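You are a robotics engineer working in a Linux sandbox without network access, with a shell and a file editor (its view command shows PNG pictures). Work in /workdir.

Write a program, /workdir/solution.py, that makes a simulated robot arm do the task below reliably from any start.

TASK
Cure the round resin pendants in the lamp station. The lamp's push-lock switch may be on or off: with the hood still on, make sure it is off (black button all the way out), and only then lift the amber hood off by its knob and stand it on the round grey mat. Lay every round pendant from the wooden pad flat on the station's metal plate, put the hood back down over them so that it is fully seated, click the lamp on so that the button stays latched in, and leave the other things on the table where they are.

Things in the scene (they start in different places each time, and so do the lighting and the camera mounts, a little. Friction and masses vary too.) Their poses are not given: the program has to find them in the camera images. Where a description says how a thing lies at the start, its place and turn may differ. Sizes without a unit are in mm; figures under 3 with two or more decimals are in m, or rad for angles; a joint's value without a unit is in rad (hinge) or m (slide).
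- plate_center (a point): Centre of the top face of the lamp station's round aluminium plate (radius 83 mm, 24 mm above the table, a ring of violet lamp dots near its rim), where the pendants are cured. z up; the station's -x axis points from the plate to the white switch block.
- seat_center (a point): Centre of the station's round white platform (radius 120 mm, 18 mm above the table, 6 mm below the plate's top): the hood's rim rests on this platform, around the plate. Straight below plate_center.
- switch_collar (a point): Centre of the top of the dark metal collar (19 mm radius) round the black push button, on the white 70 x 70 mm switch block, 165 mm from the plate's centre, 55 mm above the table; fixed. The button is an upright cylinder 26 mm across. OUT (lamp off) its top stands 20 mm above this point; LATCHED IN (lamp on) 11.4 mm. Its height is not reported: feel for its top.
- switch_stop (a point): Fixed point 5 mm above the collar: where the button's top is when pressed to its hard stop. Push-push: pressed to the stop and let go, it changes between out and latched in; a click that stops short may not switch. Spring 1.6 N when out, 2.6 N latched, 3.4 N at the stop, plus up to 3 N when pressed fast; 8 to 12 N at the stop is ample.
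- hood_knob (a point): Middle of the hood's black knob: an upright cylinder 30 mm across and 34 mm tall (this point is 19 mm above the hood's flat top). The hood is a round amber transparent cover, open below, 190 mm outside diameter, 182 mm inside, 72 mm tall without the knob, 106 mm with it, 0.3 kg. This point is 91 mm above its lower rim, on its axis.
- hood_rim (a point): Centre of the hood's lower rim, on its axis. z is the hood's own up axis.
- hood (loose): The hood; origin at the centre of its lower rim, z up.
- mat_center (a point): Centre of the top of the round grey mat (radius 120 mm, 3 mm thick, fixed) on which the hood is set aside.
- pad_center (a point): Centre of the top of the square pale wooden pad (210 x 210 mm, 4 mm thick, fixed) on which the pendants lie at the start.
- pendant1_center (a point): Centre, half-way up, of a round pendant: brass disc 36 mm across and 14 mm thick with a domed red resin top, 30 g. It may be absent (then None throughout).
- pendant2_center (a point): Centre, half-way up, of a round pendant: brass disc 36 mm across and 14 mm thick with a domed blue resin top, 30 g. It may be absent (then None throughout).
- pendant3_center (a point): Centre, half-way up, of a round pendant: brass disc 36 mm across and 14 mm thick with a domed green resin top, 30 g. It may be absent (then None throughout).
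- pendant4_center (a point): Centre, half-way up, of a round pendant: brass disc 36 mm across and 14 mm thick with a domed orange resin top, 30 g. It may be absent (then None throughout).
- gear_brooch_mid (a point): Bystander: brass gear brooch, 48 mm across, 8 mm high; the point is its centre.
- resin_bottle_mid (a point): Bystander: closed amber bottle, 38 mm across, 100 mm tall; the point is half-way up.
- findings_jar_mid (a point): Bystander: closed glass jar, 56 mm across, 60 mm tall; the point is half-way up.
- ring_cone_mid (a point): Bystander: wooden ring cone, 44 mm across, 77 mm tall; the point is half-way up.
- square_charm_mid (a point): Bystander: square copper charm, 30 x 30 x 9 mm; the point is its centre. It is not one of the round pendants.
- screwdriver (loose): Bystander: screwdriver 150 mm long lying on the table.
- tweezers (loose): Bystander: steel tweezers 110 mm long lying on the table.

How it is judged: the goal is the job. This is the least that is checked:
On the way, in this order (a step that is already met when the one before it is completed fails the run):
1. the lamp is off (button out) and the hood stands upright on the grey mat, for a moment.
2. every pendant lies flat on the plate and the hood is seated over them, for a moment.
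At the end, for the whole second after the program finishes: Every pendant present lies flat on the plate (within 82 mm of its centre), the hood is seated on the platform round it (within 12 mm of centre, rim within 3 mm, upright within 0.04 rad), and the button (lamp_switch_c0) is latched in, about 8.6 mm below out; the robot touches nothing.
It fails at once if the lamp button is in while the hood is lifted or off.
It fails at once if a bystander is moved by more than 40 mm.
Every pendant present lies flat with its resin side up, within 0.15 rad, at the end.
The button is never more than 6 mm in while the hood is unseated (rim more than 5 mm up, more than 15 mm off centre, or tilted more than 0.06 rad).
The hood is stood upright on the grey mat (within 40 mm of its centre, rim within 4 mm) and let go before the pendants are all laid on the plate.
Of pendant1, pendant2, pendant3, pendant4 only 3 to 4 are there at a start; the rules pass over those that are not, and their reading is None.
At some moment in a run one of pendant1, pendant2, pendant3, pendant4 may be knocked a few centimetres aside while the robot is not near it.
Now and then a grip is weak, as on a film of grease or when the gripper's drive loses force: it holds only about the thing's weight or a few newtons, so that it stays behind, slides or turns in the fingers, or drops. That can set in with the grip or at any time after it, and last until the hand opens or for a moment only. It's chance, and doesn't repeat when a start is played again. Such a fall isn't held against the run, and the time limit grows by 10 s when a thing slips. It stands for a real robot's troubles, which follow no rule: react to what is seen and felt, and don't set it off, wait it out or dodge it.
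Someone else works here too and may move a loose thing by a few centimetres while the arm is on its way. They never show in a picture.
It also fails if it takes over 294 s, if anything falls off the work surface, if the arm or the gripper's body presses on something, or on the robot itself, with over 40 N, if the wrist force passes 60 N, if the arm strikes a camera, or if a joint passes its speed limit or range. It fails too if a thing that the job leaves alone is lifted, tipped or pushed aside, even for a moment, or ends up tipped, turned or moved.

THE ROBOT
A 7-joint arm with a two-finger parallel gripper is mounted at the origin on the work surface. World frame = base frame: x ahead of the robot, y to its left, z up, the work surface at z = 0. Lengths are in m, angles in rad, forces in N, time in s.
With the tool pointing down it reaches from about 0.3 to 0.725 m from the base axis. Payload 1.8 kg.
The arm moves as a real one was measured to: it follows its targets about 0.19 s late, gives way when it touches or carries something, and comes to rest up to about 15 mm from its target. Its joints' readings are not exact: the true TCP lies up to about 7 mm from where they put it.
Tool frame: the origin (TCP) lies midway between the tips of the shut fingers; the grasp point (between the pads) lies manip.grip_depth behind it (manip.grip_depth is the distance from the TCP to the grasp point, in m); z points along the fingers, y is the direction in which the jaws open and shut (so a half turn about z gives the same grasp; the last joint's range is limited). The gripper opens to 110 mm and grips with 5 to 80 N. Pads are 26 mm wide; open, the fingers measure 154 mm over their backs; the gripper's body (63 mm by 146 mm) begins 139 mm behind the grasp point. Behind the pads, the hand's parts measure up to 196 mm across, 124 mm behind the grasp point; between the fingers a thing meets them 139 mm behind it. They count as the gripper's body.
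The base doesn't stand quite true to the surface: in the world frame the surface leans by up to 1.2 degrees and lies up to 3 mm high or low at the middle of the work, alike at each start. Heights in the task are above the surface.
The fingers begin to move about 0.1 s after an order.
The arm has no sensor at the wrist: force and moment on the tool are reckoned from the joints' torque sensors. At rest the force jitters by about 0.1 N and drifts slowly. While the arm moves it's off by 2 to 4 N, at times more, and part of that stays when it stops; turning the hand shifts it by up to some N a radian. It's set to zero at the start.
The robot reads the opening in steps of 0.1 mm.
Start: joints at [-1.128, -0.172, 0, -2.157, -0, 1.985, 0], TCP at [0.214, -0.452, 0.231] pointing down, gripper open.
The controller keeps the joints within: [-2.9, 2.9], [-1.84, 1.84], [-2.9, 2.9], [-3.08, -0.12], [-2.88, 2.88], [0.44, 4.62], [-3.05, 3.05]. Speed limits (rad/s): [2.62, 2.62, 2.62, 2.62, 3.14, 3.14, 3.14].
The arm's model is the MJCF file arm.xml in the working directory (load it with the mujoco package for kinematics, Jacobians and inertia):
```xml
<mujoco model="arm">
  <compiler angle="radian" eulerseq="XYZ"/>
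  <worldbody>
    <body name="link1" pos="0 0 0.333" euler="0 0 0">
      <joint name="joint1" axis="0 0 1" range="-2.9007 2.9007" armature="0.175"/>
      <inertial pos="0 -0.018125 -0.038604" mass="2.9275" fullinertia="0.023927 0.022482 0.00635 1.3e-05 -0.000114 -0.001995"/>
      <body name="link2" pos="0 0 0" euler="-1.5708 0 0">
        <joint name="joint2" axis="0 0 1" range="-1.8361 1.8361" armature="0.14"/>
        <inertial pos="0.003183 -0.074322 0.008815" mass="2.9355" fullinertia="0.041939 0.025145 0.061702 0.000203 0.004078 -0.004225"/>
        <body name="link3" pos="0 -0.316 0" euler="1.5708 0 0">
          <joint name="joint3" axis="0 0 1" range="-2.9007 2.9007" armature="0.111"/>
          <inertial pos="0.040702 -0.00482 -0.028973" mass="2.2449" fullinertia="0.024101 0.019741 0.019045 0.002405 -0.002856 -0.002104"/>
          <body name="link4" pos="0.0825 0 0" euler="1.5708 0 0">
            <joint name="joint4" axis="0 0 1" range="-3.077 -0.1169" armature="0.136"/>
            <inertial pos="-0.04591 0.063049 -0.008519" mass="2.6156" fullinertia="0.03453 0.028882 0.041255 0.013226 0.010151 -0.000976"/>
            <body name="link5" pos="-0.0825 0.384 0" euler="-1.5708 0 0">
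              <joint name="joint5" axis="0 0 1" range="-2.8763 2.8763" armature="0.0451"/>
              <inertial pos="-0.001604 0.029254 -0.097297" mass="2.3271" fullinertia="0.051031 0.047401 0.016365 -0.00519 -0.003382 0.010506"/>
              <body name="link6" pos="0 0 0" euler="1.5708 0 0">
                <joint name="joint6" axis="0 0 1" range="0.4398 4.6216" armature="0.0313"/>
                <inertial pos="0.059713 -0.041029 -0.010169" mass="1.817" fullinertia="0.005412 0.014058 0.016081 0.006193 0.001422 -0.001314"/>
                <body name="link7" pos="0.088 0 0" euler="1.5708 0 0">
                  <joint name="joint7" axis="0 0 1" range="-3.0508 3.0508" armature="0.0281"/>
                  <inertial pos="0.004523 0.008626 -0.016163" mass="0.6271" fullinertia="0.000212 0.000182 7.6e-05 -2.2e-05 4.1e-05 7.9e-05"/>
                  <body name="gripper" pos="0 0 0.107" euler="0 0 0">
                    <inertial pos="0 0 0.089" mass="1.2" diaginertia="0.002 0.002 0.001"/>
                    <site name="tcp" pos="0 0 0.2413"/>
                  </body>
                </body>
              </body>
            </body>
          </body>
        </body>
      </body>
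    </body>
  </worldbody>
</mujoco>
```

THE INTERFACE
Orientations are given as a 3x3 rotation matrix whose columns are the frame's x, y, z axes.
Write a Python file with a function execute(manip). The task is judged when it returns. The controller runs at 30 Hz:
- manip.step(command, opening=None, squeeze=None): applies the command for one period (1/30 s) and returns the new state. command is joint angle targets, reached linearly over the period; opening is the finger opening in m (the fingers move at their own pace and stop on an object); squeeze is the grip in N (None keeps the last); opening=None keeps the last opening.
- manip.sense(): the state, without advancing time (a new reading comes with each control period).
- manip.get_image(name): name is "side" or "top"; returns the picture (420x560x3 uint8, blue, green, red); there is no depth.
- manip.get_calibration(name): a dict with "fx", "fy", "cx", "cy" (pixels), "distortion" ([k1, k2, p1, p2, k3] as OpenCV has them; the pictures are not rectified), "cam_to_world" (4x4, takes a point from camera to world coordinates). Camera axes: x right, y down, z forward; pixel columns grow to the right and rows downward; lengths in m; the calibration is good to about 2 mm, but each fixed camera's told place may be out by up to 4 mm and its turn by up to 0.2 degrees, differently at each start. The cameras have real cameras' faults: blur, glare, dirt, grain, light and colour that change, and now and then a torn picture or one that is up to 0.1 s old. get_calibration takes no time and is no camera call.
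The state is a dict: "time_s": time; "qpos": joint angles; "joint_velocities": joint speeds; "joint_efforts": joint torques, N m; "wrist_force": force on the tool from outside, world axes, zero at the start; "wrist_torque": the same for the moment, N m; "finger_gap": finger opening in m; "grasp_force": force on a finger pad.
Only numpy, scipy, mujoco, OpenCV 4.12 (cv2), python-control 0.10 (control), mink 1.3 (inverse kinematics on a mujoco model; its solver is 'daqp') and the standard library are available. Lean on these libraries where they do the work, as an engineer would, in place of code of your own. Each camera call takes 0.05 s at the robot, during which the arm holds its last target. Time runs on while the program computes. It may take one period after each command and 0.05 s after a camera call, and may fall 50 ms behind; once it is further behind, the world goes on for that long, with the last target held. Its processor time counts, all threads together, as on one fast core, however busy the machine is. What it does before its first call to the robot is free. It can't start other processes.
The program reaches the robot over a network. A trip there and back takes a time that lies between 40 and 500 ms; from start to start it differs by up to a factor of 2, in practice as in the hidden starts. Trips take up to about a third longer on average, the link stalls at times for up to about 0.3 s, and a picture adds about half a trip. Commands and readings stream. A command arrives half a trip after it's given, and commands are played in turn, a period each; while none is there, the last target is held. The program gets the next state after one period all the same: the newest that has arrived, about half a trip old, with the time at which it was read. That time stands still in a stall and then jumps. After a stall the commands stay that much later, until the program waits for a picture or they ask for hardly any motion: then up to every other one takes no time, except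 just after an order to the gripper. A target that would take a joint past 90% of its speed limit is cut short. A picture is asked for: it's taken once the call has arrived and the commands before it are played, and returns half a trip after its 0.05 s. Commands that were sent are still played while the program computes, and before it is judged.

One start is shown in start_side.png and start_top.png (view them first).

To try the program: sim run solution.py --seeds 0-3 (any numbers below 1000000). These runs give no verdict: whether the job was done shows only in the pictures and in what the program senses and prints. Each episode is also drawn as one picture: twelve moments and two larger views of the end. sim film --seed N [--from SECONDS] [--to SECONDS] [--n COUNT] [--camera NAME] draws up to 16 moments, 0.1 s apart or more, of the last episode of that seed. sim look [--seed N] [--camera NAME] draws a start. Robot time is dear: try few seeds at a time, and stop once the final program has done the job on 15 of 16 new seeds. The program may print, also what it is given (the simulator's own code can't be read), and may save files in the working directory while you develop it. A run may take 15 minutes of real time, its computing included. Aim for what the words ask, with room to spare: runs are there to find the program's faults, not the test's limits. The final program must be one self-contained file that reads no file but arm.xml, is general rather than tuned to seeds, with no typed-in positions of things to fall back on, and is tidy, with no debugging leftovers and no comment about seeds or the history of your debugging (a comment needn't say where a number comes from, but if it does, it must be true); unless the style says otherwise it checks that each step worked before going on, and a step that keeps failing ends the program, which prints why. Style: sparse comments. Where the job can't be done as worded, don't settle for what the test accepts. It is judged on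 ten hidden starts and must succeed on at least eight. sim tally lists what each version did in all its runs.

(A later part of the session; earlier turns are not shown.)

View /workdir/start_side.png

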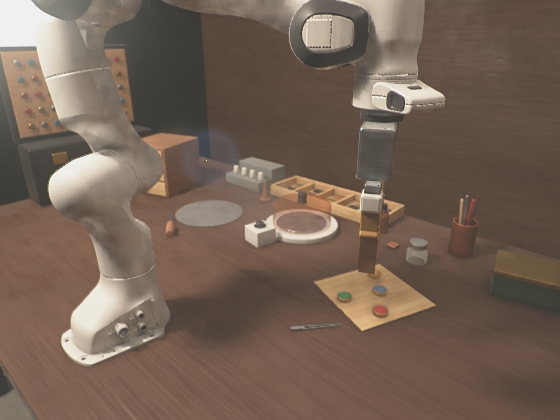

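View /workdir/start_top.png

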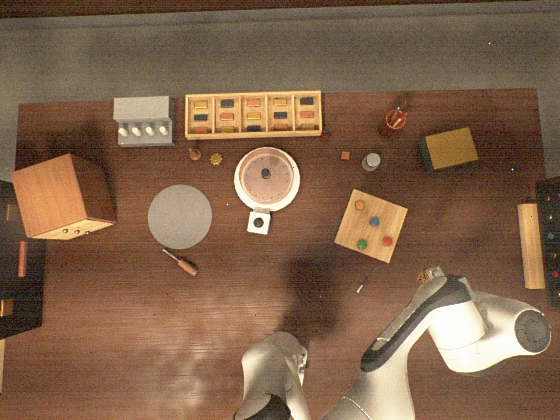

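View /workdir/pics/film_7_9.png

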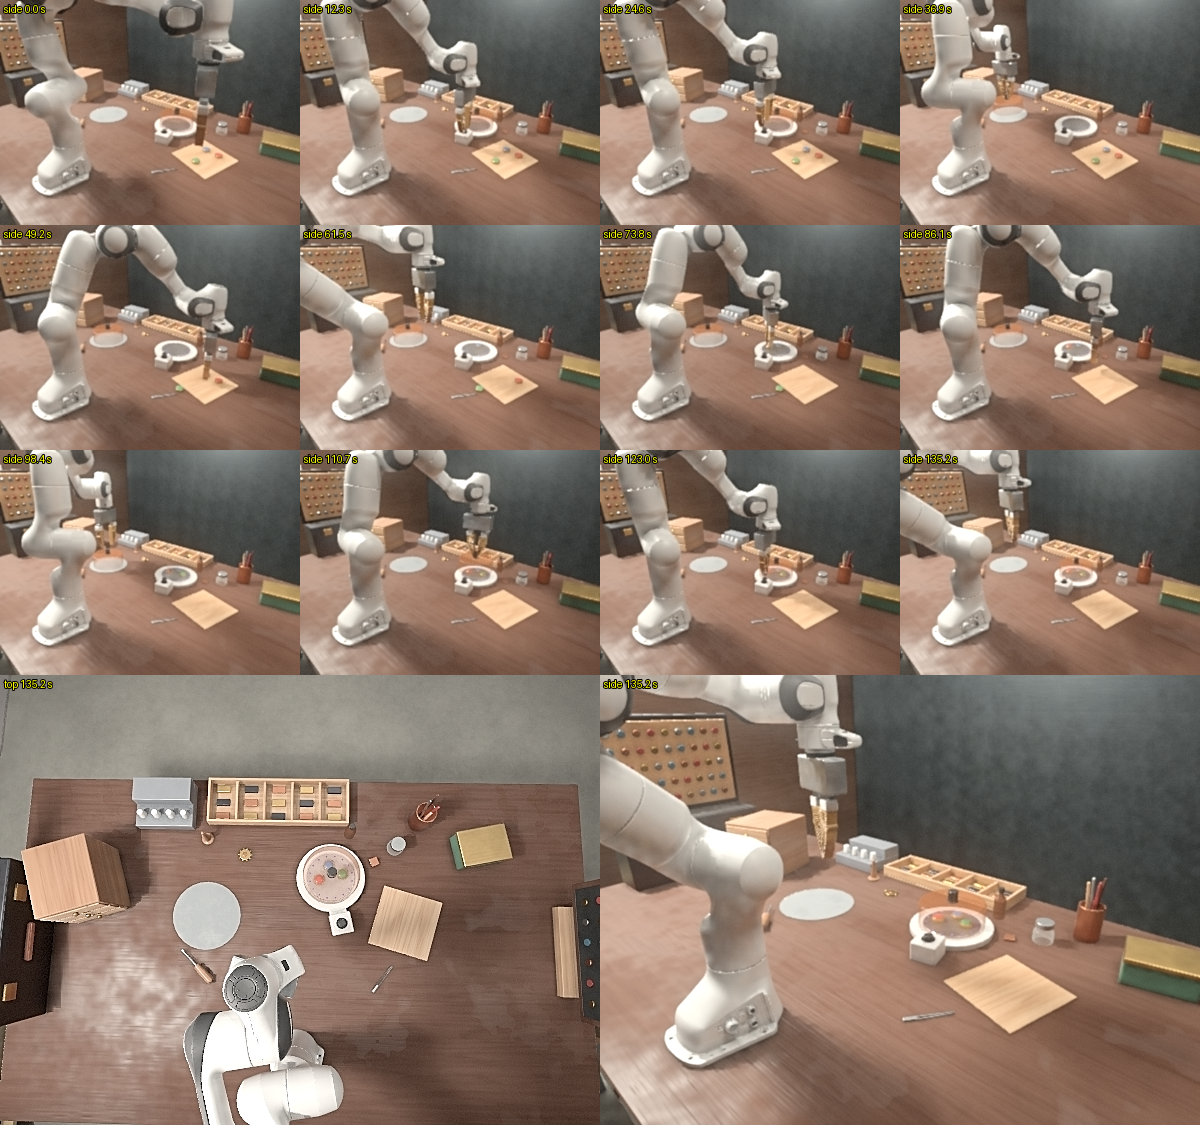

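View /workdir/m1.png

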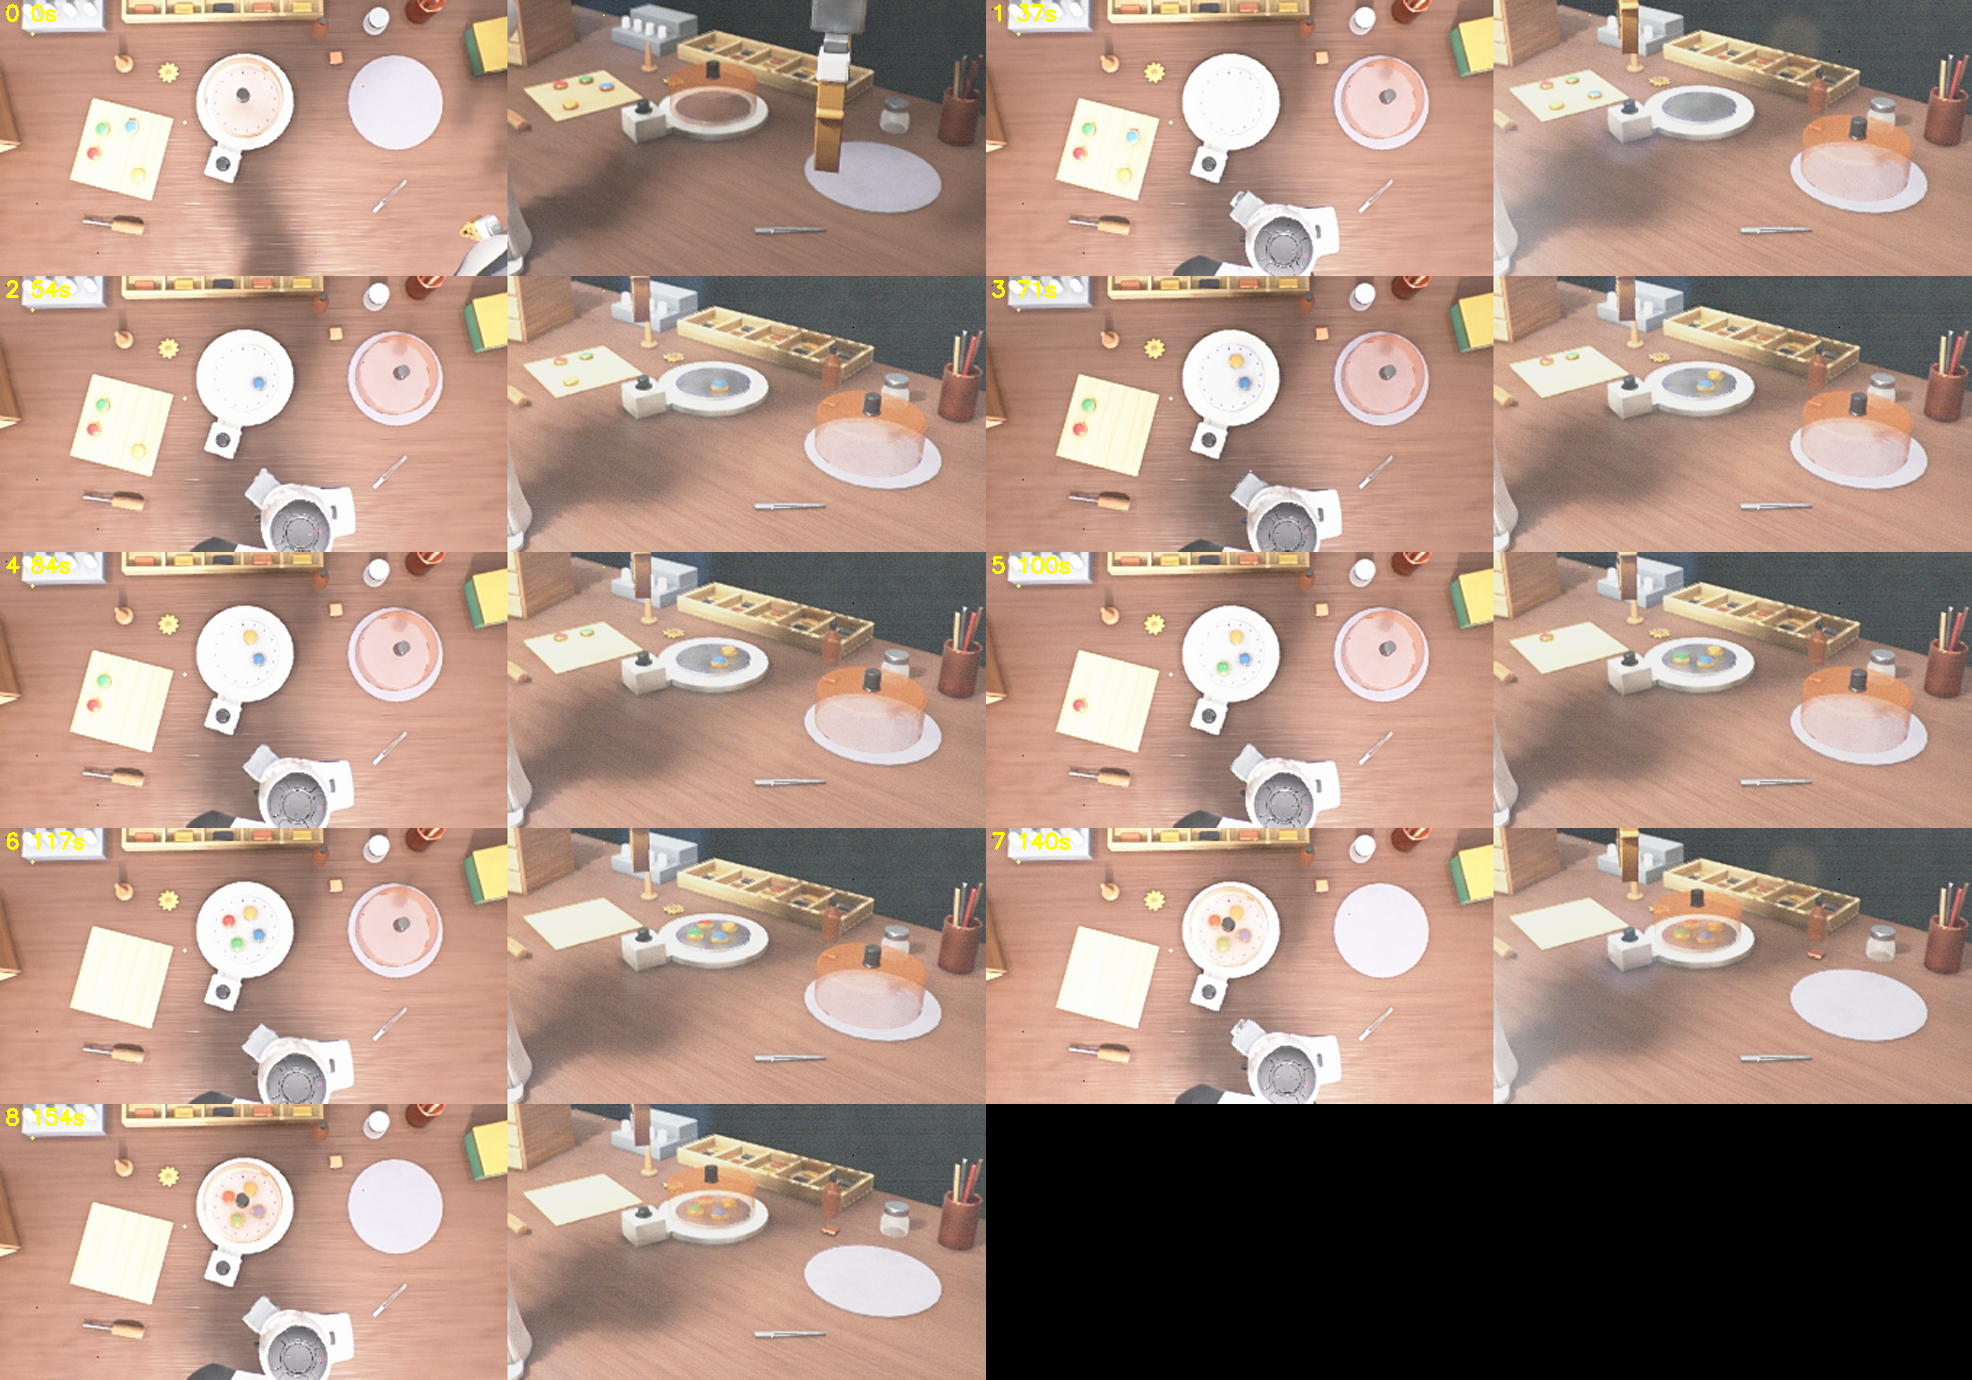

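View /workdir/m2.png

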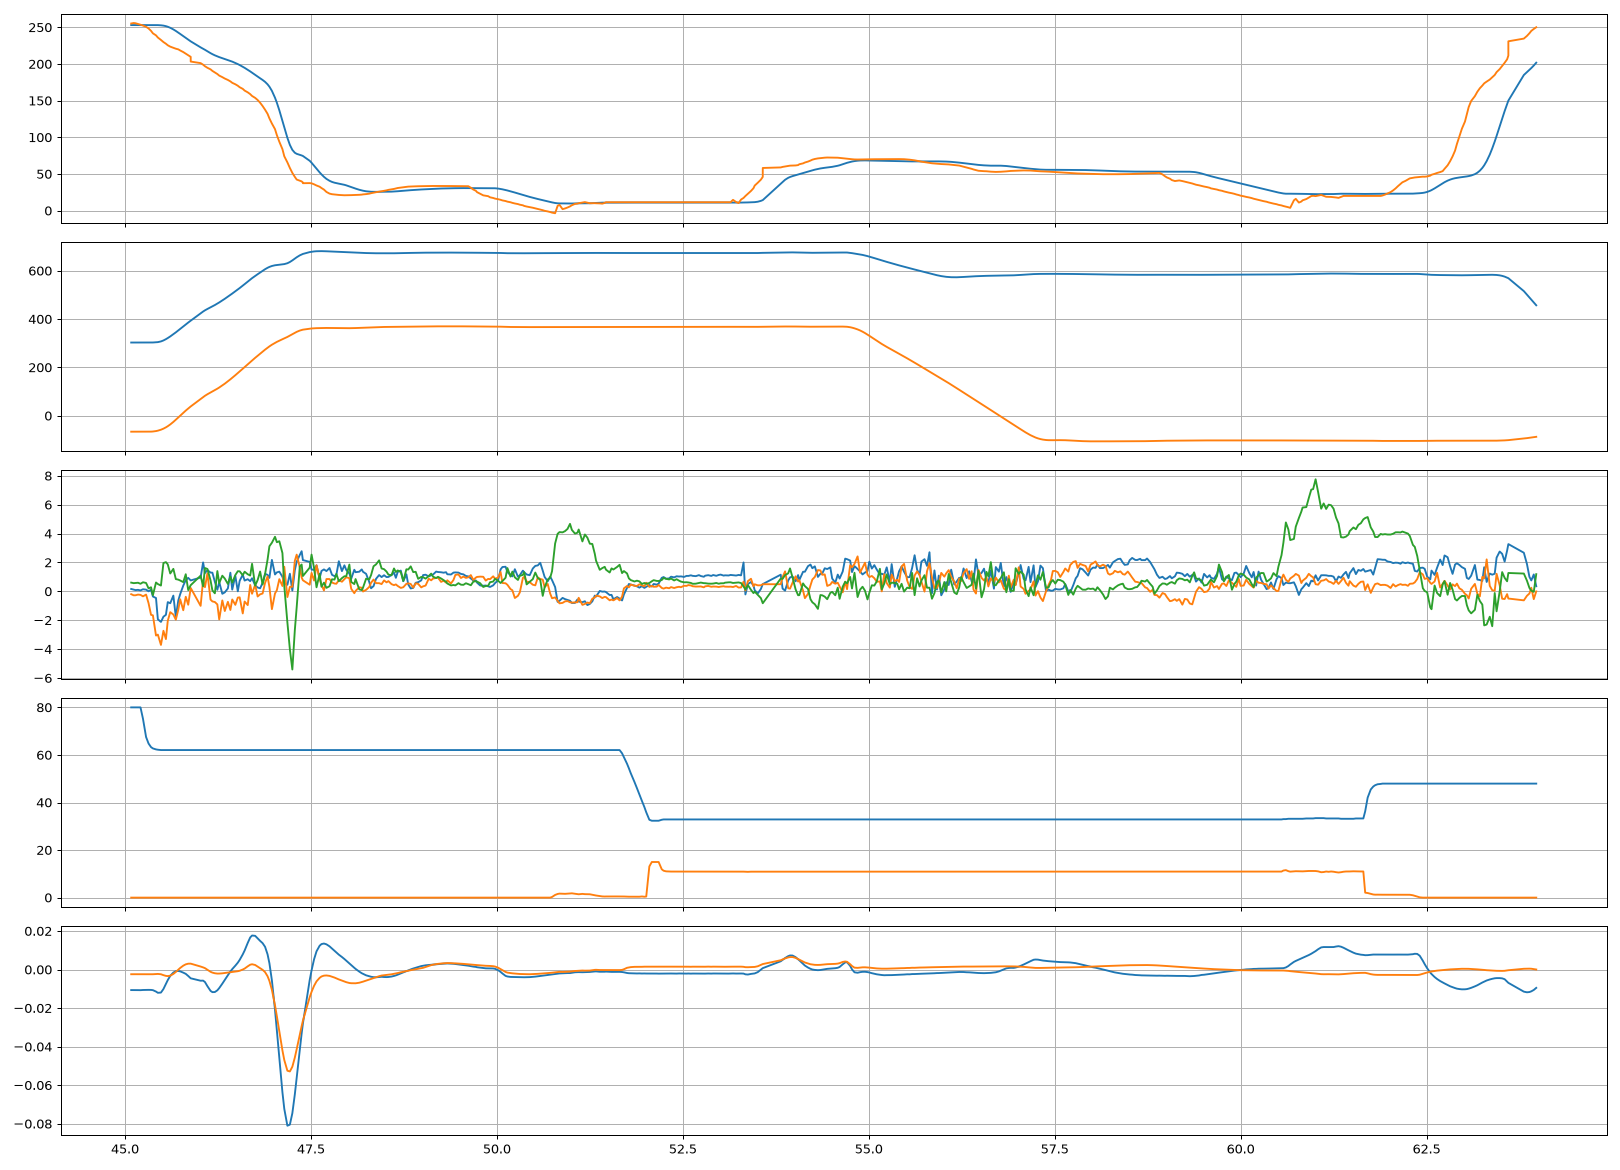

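```bash
cd /workdir; cat > dev/ts.py <<'E'
exec(open('dev/all.py').read())
import pickle,glob
np.set_printoptions(precision=1,suppress=True,linewidth=200)
out=[]
for f,k in (('356730',4),('370999',4),('369909',4),('387827',6)):
    cal,log,ims=pickle.load(open(f'data/r_{f}.pkl','rb'));G=[]
    for t,n,im in ims:
        if n=='side': G.append([t,im.astype('f4'),[]])
        else: G[-1][2].append(im)
    top=lambda k:np.median(G[k][2][:3],0).astype('f4')
    L=find_layout(lambda z:Plan(top(0),cal['top'],z))
    near=dist(GRID,L.seat)<.13
    T={d.colour:d for d in coloured_discs(Plan(top(k),cal['top'],.038),near)[::-1]}
    P=Plan(G[k][1],cal['side'],.038)
    print(f,{n:round(d.score,2) for n,d in T.items()})
    for d in coloured_discs(P,near): print('   ',d.colour,round(d.score,2),(d.xy-T[d.colour].xy)*1e3 if d.colour in T else None)
    for z in(.058,.062):
        Q=Plan(G[k][1],cal['side'],z);print('   switch',z,(peaks(Q.dark_spots(.019),1,0,dist(GRID,L.switch)<.04)[0][0]-L.switch)*1e3)
    i,j=((L.seat-GRID[0,0])/CELL).astype(int)
    out.append(np.vstack([cv2.resize(X.colour[i-100:i+70,j-70:j+70],None,fx=3,fy=3).clip(0,255).astype('u1') for X in(Plan(top(k),cal['top'],.038),P)]))
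cv2.imwrite('m1.png',np.hstack(out))
E
python3 dev/ts.py
```

View /workdir/m1.png

```text
356730 {'orange': np.float32(0.58), 'blue': np.float32(0.64), 'red': np.float32(0.66)}
    red 0.68 [-11.9 -14.5]
    blue 0.66 [-15.   -8.5]
    orange 0.53 [-25.3 -21.3]
    orange 0.31 [-56.8 -91. ]
    orange 0.28 [-4.7 67.2]
   switch 0.058 [ -9.6 -10.5]
   switch 0.062 [-15.1 -16.6]
370999 {'blue': np.float32(0.45), 'green': np.float32(0.56), 'red': np.float32(0.66)}
    green 0.62 [-26.   -8.4]
    red 0.59 [-21.6  -9. ]
    blue 0.53 [-26.6  -7.4]
    red 0.17 [  85.8 -140.3]
   switch 0.058 [-22.1 -11. ]
   switch 0.062 [-27.7 -15.4]
369909 {'blue': np.float32(0.65), 'orange': np.float32(0.68), 'red': np.float32(0.83)}
    orange 0.73 [-3.2 -5.9]
    red 0.69 [ 0.6 -1.6]
    blue 0.64 [3.2 0.9]
    orange 0.23 [35.7 -7.9]
    orange 0.15 [-14.2 -48.2]
   switch 0.058 [-0.2 -1.9]
   switch 0.062 [-5.8 -6.9]
387827 {'green': np.float32(0.79), 'blue': np.float32(0.85), 'orange': np.float32(0.86), 'red': np.float32(0.9)}
    blue 0.69 [-5.3 -0.8]
    red 0.49 [-10.7  -6.7]
    green 0.46 [-4.   1.4]
    orange 0.44 [-97.2  15.2]
    orange 0.43 [-17.4 -13.3]
    orange 0.21 [-81.5 -37.9]
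   switch 0.058 [-5.1 -2. ]
   switch 0.062 [-10.8  -8.5]
```

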